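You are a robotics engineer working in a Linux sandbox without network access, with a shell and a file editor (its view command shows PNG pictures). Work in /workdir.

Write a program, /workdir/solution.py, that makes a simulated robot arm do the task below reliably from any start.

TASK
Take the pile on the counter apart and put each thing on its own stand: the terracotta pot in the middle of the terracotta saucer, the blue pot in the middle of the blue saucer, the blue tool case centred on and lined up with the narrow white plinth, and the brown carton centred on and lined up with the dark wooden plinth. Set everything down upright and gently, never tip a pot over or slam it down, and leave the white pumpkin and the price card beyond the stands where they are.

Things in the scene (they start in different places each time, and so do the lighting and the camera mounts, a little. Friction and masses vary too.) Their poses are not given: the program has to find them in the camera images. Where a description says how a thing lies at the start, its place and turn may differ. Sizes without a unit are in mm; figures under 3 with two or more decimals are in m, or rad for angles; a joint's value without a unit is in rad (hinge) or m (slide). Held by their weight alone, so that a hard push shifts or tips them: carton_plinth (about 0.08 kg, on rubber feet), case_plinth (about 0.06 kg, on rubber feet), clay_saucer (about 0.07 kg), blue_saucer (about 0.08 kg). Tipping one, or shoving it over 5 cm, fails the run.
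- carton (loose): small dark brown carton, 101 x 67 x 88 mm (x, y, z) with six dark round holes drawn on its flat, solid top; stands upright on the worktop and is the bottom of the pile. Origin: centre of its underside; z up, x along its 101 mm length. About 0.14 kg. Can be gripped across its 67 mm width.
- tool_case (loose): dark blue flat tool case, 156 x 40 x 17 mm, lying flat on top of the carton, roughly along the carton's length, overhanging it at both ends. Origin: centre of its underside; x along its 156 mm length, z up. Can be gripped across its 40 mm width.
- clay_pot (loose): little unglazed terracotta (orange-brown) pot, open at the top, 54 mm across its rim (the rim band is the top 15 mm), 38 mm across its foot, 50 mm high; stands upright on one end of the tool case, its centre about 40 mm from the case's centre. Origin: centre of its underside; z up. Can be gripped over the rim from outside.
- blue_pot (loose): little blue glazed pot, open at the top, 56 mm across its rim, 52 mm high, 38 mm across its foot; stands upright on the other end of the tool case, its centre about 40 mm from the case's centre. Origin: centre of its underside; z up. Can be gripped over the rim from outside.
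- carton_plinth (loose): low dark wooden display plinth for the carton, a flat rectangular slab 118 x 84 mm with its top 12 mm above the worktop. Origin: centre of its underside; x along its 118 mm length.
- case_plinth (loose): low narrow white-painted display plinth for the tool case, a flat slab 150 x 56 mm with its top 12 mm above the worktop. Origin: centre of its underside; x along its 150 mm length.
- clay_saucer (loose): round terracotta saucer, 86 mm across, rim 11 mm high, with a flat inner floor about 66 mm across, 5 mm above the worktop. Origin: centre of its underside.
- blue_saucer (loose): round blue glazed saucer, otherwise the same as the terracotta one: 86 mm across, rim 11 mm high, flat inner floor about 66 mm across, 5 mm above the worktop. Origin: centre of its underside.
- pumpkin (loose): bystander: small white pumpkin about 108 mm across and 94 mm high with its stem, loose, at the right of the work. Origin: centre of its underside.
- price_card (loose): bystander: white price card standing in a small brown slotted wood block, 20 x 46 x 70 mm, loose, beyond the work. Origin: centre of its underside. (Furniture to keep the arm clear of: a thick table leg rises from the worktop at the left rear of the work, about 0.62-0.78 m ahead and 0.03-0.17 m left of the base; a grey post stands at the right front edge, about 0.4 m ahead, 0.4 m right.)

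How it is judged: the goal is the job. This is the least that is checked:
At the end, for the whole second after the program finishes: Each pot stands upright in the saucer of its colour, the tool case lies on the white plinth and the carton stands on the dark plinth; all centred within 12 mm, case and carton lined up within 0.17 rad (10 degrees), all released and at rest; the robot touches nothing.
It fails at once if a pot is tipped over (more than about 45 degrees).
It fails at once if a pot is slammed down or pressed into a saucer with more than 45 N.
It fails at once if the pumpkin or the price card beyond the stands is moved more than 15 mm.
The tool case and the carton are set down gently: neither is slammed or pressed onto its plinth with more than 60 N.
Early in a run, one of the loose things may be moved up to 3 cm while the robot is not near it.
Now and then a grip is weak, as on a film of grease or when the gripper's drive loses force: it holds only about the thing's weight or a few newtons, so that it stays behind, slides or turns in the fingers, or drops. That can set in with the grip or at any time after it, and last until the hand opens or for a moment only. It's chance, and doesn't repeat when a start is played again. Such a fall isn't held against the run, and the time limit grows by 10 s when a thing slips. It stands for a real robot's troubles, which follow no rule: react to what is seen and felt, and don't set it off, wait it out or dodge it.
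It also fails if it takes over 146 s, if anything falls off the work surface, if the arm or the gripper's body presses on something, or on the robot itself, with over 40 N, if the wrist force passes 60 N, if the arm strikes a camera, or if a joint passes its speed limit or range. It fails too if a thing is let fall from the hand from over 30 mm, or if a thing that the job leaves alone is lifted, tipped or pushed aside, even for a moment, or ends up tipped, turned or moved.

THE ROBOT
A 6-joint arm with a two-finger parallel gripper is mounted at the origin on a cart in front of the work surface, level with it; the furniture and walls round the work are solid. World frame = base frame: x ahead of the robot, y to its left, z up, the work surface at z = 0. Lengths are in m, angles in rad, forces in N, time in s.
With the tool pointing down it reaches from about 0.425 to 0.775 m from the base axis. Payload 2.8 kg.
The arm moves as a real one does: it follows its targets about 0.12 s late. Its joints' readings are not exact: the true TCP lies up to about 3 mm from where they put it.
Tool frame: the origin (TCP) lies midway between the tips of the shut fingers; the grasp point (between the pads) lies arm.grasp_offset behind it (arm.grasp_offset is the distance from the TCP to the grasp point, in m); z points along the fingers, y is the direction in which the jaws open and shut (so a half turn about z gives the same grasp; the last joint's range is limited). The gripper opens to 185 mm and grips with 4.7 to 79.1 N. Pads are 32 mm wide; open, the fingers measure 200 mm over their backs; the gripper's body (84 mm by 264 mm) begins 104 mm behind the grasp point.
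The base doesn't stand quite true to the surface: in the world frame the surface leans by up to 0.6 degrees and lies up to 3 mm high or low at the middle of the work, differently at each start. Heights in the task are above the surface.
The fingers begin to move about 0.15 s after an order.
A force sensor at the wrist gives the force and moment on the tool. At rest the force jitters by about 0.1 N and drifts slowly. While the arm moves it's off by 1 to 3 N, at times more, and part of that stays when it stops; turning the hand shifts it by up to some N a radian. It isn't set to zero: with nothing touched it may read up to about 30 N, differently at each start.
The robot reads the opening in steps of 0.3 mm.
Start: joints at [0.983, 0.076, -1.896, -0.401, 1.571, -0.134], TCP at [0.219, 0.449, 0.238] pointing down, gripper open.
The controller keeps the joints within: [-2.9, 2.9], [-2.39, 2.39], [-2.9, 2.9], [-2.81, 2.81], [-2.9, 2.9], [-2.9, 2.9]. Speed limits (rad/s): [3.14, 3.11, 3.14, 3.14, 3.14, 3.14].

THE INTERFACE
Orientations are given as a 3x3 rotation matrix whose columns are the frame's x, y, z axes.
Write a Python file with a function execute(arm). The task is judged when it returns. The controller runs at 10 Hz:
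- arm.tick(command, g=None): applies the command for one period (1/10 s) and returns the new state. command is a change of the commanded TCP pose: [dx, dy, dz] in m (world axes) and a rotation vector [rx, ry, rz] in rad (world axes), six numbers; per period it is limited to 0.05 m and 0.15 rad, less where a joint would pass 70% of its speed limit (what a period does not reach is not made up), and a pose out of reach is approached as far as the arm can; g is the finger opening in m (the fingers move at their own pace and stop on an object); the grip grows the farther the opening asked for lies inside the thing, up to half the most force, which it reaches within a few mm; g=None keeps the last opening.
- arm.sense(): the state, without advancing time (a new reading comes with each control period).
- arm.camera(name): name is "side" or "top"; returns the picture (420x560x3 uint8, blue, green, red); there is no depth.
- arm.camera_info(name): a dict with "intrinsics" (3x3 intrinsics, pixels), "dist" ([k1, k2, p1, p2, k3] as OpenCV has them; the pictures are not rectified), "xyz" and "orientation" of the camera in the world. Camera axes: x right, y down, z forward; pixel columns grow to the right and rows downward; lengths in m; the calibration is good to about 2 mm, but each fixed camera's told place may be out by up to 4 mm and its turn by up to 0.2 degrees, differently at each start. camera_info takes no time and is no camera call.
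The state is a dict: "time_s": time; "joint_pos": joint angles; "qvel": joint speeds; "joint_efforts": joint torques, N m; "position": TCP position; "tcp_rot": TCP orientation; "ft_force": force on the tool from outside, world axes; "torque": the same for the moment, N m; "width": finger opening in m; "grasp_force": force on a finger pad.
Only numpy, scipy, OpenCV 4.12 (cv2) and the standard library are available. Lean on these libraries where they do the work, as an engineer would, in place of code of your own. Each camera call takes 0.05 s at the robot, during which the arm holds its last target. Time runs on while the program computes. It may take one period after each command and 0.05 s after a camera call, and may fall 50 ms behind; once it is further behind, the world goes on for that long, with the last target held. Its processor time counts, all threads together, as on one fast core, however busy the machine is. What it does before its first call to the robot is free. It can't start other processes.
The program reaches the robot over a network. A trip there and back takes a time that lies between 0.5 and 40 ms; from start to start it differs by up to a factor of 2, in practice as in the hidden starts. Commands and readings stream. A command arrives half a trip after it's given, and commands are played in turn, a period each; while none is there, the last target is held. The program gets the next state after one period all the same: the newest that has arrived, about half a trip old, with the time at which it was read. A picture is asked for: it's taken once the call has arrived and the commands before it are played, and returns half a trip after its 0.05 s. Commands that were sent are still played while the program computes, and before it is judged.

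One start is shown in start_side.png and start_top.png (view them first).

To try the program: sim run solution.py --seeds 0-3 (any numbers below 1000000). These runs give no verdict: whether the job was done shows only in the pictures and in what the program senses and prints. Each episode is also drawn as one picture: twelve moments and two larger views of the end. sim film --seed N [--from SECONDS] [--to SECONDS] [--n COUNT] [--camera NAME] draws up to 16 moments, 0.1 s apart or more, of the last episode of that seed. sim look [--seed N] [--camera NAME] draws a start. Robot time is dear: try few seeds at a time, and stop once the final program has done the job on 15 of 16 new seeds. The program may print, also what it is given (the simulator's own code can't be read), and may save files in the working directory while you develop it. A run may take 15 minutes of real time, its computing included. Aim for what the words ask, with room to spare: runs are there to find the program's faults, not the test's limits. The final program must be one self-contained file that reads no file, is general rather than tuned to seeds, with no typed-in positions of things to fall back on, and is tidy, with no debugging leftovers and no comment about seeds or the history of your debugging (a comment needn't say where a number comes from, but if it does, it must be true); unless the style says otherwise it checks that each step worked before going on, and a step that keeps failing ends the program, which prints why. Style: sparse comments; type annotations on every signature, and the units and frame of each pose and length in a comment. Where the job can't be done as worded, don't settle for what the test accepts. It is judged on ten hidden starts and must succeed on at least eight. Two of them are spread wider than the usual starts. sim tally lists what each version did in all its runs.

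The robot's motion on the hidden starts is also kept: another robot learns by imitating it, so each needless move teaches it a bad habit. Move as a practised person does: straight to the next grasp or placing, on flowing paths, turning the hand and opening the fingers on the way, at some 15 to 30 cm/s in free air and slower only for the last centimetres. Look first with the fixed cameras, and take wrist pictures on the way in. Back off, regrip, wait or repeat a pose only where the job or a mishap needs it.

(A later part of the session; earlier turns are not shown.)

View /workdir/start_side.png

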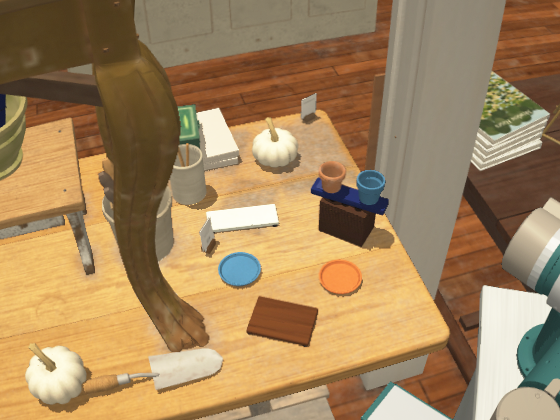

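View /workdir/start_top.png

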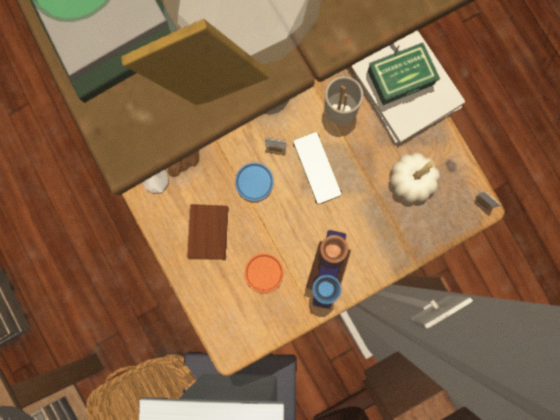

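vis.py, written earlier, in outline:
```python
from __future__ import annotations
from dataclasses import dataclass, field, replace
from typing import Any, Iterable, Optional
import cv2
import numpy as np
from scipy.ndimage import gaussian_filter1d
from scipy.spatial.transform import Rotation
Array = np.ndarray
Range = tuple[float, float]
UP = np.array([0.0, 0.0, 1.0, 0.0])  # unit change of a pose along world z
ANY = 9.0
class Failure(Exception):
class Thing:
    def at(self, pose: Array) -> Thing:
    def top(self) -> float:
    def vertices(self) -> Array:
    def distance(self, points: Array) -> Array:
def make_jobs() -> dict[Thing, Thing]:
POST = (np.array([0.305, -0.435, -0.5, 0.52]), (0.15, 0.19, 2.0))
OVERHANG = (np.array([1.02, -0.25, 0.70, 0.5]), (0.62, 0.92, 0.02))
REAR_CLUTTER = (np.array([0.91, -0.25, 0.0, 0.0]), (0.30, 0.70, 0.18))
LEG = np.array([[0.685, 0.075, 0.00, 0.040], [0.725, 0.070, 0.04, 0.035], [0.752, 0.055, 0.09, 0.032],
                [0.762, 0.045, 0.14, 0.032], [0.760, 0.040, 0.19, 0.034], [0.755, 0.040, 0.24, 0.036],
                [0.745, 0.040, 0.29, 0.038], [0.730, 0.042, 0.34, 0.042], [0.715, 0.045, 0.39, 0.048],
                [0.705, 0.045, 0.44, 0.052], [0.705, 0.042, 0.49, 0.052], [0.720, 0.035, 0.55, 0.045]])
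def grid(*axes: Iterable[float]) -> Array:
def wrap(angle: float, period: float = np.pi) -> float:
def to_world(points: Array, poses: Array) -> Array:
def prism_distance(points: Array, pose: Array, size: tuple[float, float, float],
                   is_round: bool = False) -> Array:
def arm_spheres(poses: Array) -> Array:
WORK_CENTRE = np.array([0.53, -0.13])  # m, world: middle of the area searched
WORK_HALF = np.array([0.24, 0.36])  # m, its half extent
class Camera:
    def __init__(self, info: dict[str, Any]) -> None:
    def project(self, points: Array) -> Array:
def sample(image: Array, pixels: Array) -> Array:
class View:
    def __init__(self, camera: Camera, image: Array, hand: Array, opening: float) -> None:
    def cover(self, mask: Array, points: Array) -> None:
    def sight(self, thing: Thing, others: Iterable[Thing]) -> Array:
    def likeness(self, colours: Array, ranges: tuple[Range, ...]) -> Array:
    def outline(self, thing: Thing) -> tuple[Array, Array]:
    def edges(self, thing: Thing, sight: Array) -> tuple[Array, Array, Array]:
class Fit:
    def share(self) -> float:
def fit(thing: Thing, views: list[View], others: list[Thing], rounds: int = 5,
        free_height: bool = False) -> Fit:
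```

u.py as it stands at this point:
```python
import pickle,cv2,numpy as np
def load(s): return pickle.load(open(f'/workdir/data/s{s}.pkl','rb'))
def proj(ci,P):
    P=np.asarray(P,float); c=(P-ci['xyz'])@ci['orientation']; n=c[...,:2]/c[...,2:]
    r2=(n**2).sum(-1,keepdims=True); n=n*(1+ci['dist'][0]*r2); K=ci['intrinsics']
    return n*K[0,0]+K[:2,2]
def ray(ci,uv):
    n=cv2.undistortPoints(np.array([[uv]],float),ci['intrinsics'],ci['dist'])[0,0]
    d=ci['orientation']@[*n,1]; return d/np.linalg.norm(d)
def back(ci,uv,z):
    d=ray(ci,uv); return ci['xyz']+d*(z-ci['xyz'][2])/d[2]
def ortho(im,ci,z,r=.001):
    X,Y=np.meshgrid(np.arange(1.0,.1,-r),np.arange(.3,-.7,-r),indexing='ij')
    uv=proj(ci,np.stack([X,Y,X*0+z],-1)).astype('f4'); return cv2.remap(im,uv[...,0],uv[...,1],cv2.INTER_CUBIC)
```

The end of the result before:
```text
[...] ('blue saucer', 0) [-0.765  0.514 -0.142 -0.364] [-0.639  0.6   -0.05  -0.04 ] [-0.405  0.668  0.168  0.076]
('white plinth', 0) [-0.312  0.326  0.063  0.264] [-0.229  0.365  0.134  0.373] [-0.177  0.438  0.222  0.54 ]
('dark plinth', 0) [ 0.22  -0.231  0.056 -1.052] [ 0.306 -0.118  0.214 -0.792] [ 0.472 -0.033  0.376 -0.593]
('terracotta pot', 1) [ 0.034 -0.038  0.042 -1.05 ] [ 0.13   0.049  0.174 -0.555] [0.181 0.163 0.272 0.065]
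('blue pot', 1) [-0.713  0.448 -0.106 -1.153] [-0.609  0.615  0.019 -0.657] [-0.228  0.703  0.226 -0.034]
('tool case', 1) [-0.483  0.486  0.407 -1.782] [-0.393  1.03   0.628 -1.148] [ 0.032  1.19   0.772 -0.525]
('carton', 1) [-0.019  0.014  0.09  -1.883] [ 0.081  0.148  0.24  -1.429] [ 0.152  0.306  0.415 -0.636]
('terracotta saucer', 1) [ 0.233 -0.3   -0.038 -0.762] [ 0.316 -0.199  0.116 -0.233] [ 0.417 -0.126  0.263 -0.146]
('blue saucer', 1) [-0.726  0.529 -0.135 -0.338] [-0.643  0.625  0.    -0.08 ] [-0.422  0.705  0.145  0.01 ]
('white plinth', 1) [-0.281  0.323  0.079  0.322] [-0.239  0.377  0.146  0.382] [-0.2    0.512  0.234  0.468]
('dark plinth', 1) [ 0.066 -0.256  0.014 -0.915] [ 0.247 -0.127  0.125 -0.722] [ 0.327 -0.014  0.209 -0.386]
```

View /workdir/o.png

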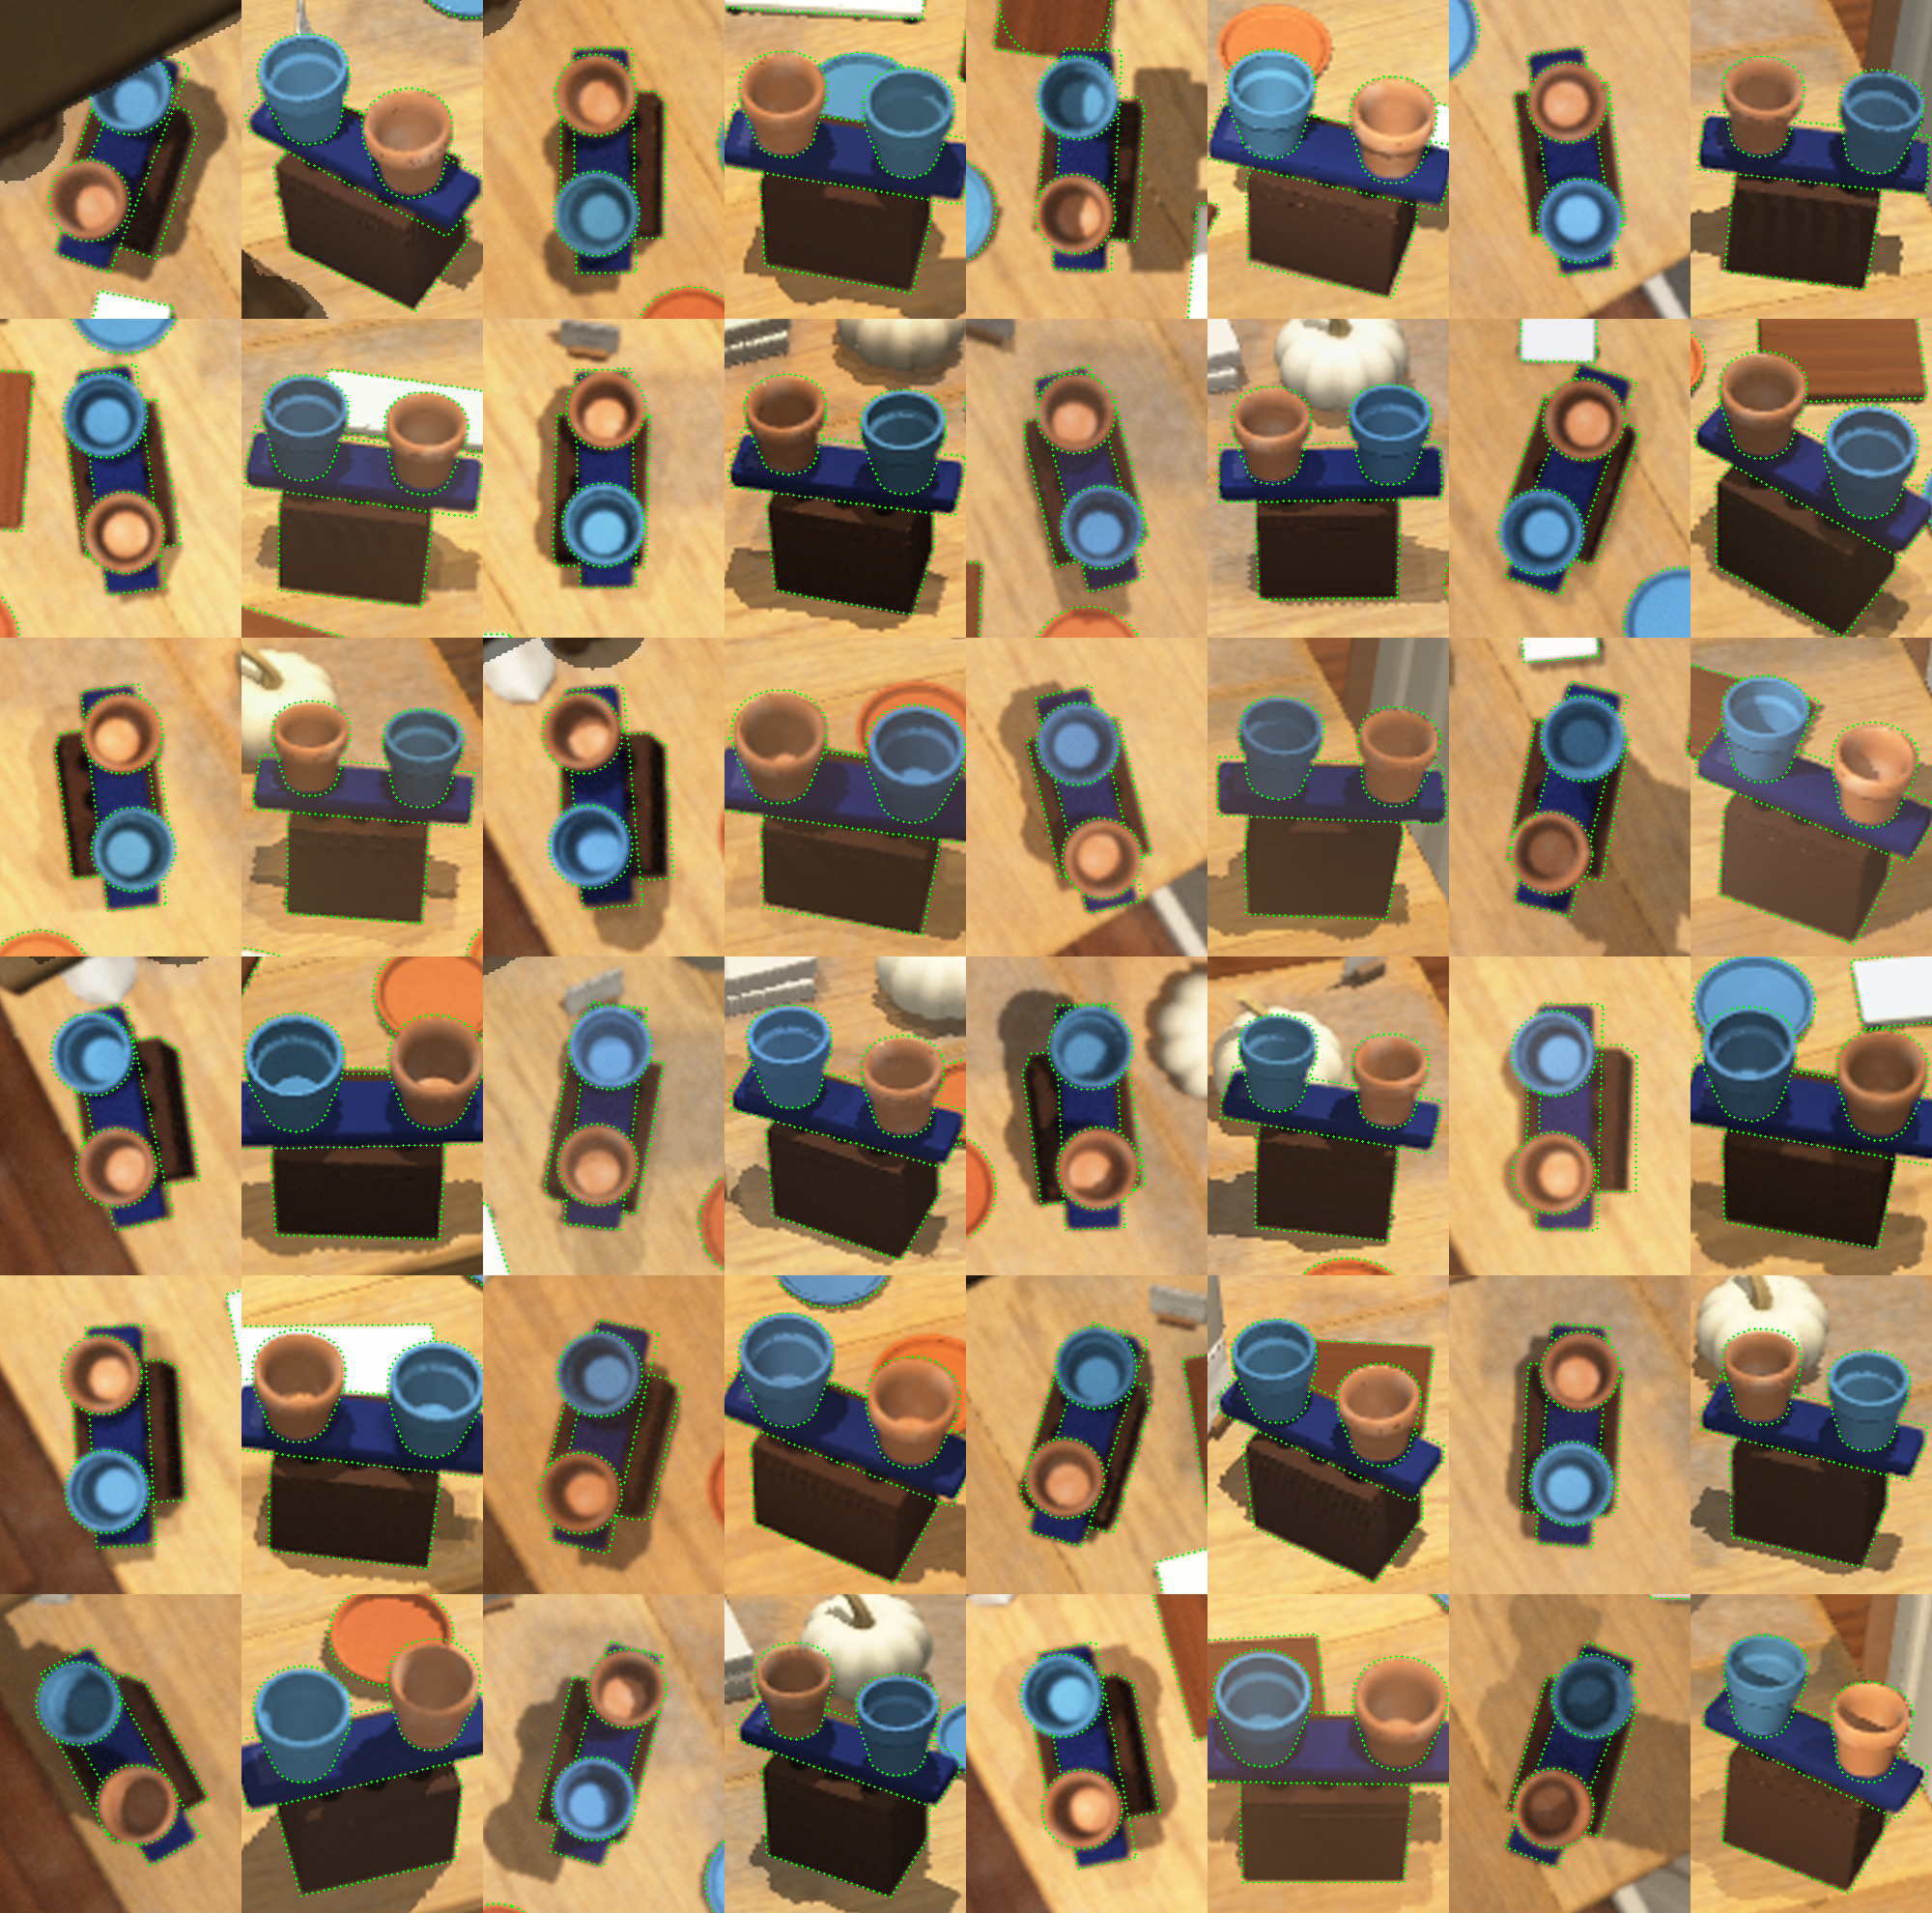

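```bash
cd /workdir; python3 - <<'E'
from vis import *
from u import *
log,pics=pickle.load(open('data/probe.pkl','rb'))
p=pics[4]; o=[]
for d,hand in((p,np.r_[p['s']['position'],0]),(load(11),None)):
  r=[]
  for n,(x0,y0) in(('top',(250,190)),('side',(300,0))):
    im,ci=d[n]; k=4; a=cv2.resize(im[y0:y0+230,x0:x0+240],None,fx=k,fy=k,interpolation=cv2.INTER_CUBIC)
    P=lambda q:tuple(((proj(ci,q)-[x0,y0]+.5)*k).astype(int))
    if hand is not None:
      for s in arm_spheres(hand[None])[0]: cv2.circle(a,P(s[:3]),int(k*ci['intrinsics'][0,0]*s[3]/((s[:3]-ci['xyz'])@ci['orientation'][:,2])),(0,255,0))
    for c,col in zip(to_world(grid([-.5,.5],[-.5,.5],[0])*POST[1],POST[0]),[(0,0,255),(0,255,255),(255,0,0),(255,0,255)]):
        print(c,col)
        for z in np.arange(-.4,.81,.1): cv2.circle(a,P([*c[:2],z]),4 if abs(z)<.01 else 2,col,-1)
    r.append(a)
  o.append(np.hstack(r))
cv2.imwrite('o.png',np.vstack(o))
E
```

View /workdir/o.png

```text
[ 0.28711717 -0.55470883 -0.5       ] (0, 0, 255)
[ 0.19270995 -0.38982319 -0.5       ] (0, 255, 255)
[ 0.41729005 -0.48017681 -0.5       ] (255, 0, 0)
[ 0.32288283 -0.31529117 -0.5       ] (255, 0, 255)
[ 0.28711717 -0.55470883 -0.5       ] (0, 0, 255)
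[ 0.19270995 -0.38982319 -0.5       ] (0, 255, 255)
[ 0.41729005 -0.48017681 -0.5       ] (255, 0, 0)
[ 0.32288283 -0.31529117 -0.5       ] (255, 0, 255)
[ 0.28711717 -0.55470883 -0.5       ] (0, 0, 255)
[ 0.19270995 -0.38982319 -0.5       ] (0, 255, 255)
[ 0.41729005 -0.48017681 -0.5       ] (255, 0, 0)
[ 0.32288283 -0.31529117 -0.5       ] (255, 0, 255)
[ 0.28711717 -0.55470883 -0.5       ] (0, 0, 255)
[ 0.19270995 -0.38982319 -0.5       ] (0, 255, 255)
[ 0.41729005 -0.48017681 -0.5       ] (255, 0, 0)
[ 0.32288283 -0.31529117 -0.5       ] (255, 0, 255)
```

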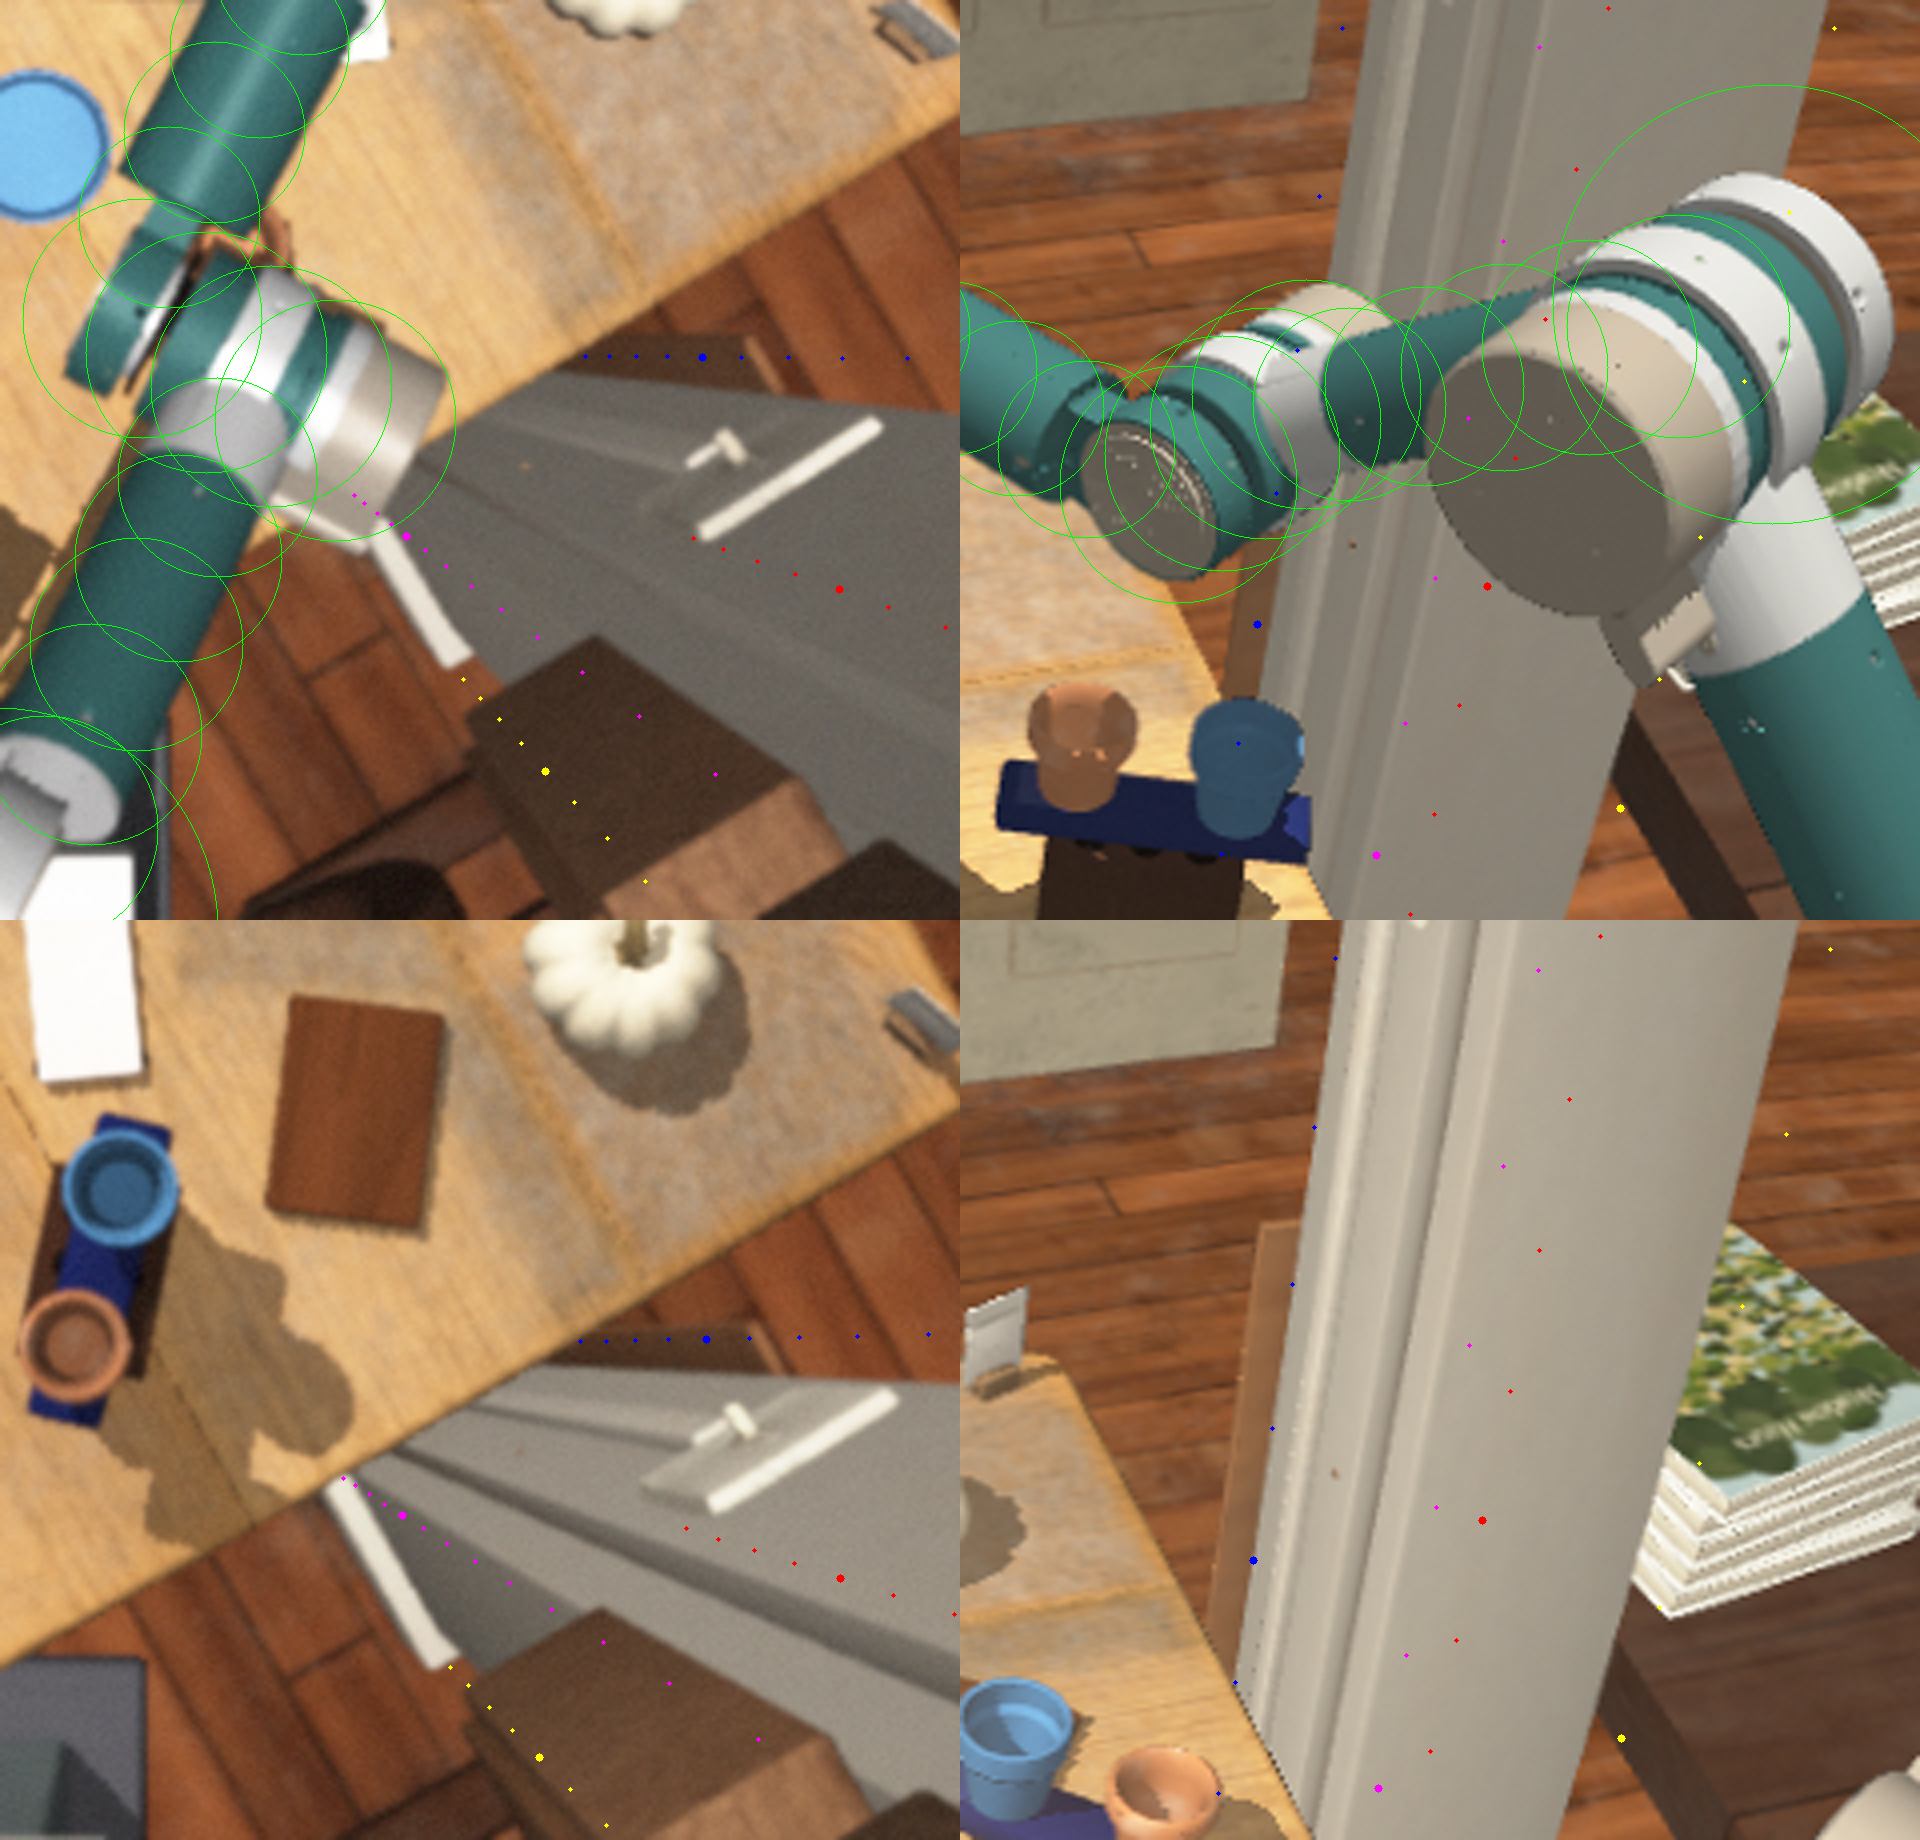

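```bash
cd /workdir; python3 - <<'E'
from u import *
# mean edge energy along vertical lines, per camera
xs=np.arange(.46,.16,-.001); ys=np.arange(-.24,-.54,-.001); X,Y=np.meshgrid(xs,ys,indexing='ij'); o=[]
for n,zs in(('top',np.linspace(0,.25,8)),('side',np.linspace(.25,.45,8))):
    acc=0
    for s in range(24):
        im,ci=load(s)[n]; g=np.log(im.astype('f4')+10); m=np.sqrt((cv2.Sobel(g,-1,1,0)**2+cv2.Sobel(g,-1,0,1)**2).sum(2)).clip(0,.8)
        for z in zs:
            uv=proj(ci,np.stack([X,Y,X*0+z],-1)).astype('f4'); acc=acc+cv2.remap(m,uv,None,1)
    o.append((acc-acc.min())/np.ptp(acc))
a=cv2.resize((np.dstack([0*o[0],o[0],o[1]])**.7*255).astype('u1'),None,fx=3,fy=3)
for i in range(0,300,20):
    cv2.line(a,(3*i,0),(3*i,900),(120,60,60));cv2.line(a,(0,3*i),(900,3*i),(120,60,60))
    cv2.putText(a,'%.2f'%ys[i],(3*i,890),0,.4,(255,255,255));cv2.putText(a,'%.2f'%xs[i],(0,3*i),0,.4,(255,255,255))
log,pics=pickle.load(open('data/probe.pkl','rb'))
X,Y=np.meshgrid(np.arange(-.03,.03,.0004),np.arange(-.16,.16,.0004),indexing='ij'); r=[]
for n,k in(('top',0),('top',1),('top',4),('side',0),('side',1),('side',4)):
    p=pics[k];s=p['s']; uv=proj(p[n][1],s['position']+np.stack([X,Y,0*X-.21],-1)@s['tcp_rot'].T).astype('f4'); t=cv2.remap(p[n][0],uv,None,1)
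    w=t.min(2)>160; yy=Y[0][w[60:90].mean(0)>.5]; xx=X[:,0][w[:,130:200].mean(1)>.5]; print(n,yy.min(),yy.max(),xx.min(),xx.max()); r.append(t)
cv2.imwrite('o.png',np.hstack([a,np.vstack(r)]))
E
```

View /workdir/o.png

```text
top -0.1319999999999992 0.12720000000000822 -0.021599999999999977 0.027200000000000155
top -0.12919999999999912 0.1296000000000083 -0.021999999999999978 0.028400000000000154
top -0.125199999999999 0.15960000000000915 -0.01879999999999997 0.029600000000000154
side -0.10639999999999847 -0.005199999999995569 -0.017599999999999966 0.029600000000000154
side -0.10799999999999851 0.15360000000000898 -0.017599999999999966 0.029600000000000154
side -0.09959999999999827 0.15960000000000915 -0.013599999999999956 0.029600000000000154
Traceback (most recent call last):
  File "<stdin>", line 20, in <module>
ValueError: all the input array dimensions except for the concatenation axis must match exactly, but along dimension 0, the array at index 0 has size 903 and the array at index 1 has size 900
```

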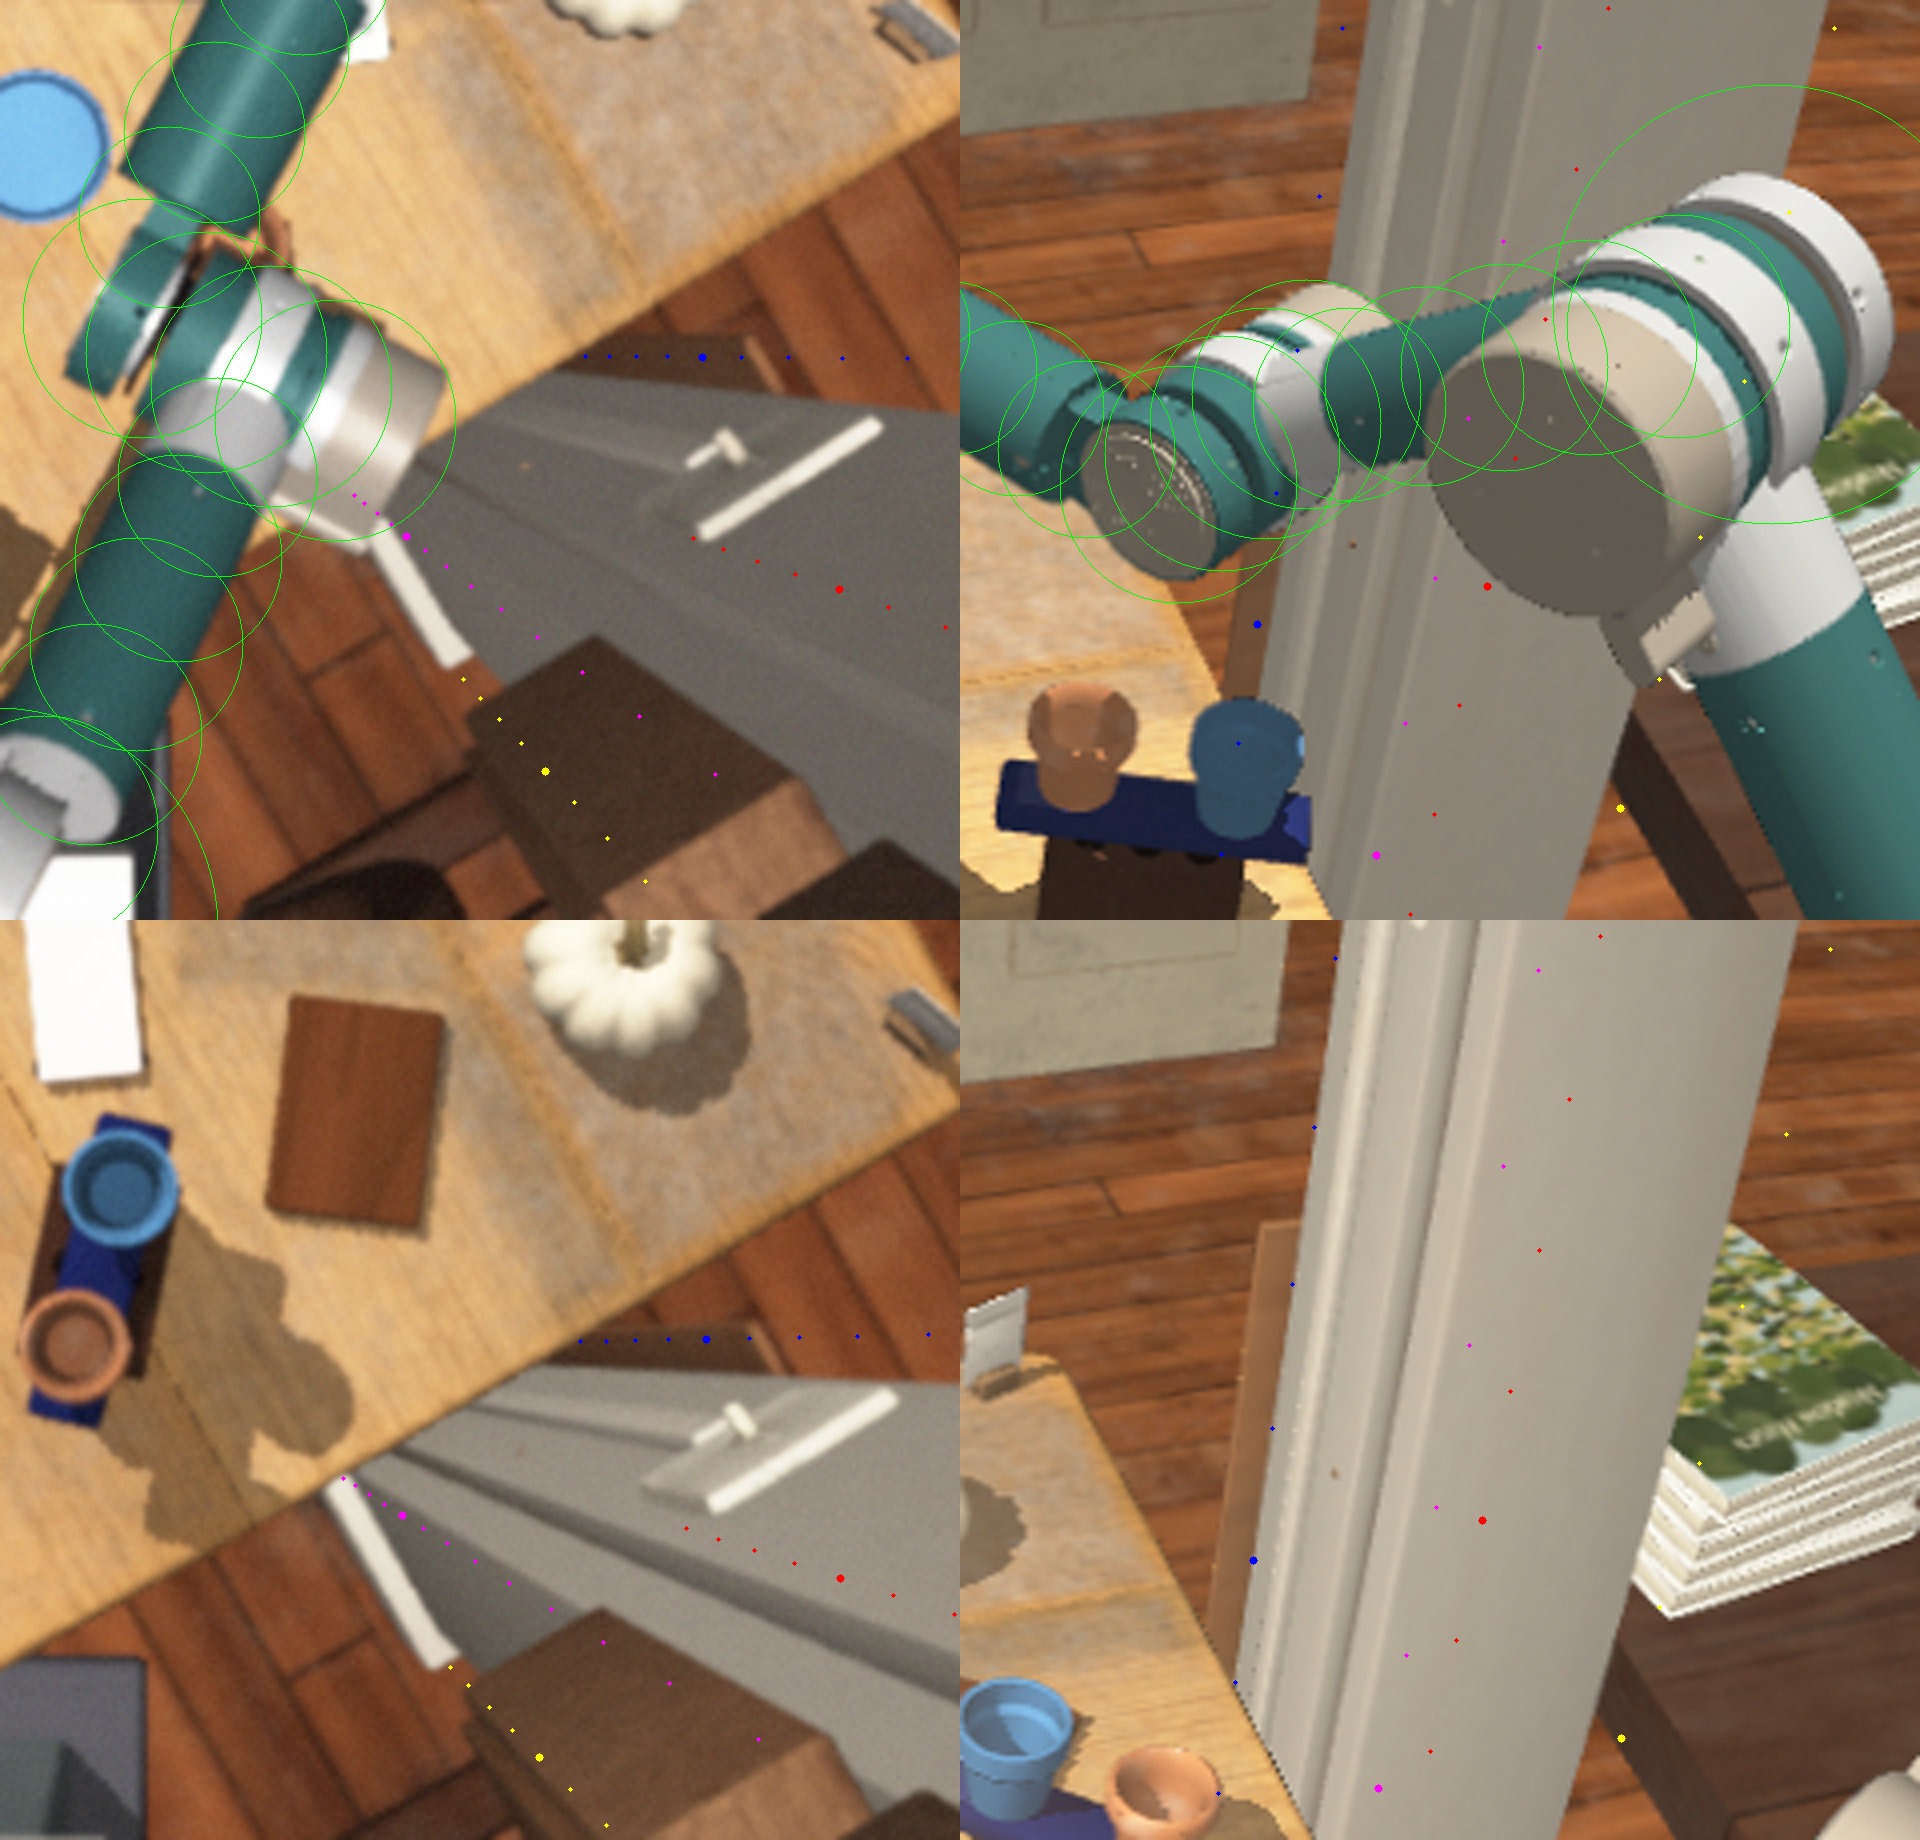

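```bash
cd /workdir; python3 - <<'E'
from u import *
xs=.46-np.arange(300)*.001; ys=-.24-np.arange(300)*.001; X,Y=np.meshgrid(xs,ys,indexing='ij'); o=[]
for n,zs in(('top',np.linspace(0,.25,8)),('side',np.linspace(.25,.45,8))):
    acc=0
    for s in range(24):
        im,ci=load(s)[n]; g=np.log(im.astype('f4')+10); m=np.sqrt((cv2.Sobel(g,-1,1,0)**2+cv2.Sobel(g,-1,0,1)**2).sum(2)).clip(0,.8)
        for z in zs:
            uv=proj(ci,np.stack([X,Y,X*0+z],-1)).astype('f4'); acc=acc+cv2.remap(m,uv,None,1)
    o.append((acc-acc.min())/np.ptp(acc))
a=cv2.resize((np.dstack([0*o[0],o[0],o[1]])**1.2*255).astype('u1'),None,fx=3,fy=3)
for i in range(0,300,20):
    cv2.line(a,(3*i,0),(3*i,900),(120,60,60));cv2.line(a,(0,3*i),(900,3*i),(120,60,60))
    cv2.putText(a,'%.2f'%ys[i],(3*i,890),0,.4,(255,255,255));cv2.putText(a,'%.2f'%xs[i],(0,3*i),0,.4,(255,255,255))
log,pics=pickle.load(open('data/probe.pkl','rb'))
X,Y=np.meshgrid(-.03+.0004*np.arange(150),np.arange(-.16,.16,.0004),indexing='ij'); r=[]
for n,k in(('top',0),('top',1),('top',4),('side',0),('side',1),('side',4)):
    p=pics[k];s=p['s']; uv=proj(p[n][1],s['position']+np.stack([X,Y,0*X-.228],-1)@s['tcp_rot'].T).astype('f4'); t=cv2.remap(p[n][0],uv,None,1)
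    w=t.min(2)>160; yy=Y[0][w[60:90].mean(0)>.5]; xx=X[:,0][w[:,130:200].mean(1)>.5]; print(n,np.round([yy.min(),yy.max(),xx.min(),xx.max()],4)); r.append(t)
cv2.imwrite('o.png',np.hstack([a,np.vstack(r)]))
E
```

View /workdir/o.png

```text
top [-0.1252  0.1292 -0.022   0.0256]
top [-0.1248  0.1304 -0.0224  0.0272]
top [-0.1244  0.158  -0.022   0.028 ]
side [-0.122   0.1596 -0.0208  0.0296]
side [-0.122   0.1452 -0.0204  0.026 ]
side [-0.1196  0.1372 -0.0204  0.0296]
```

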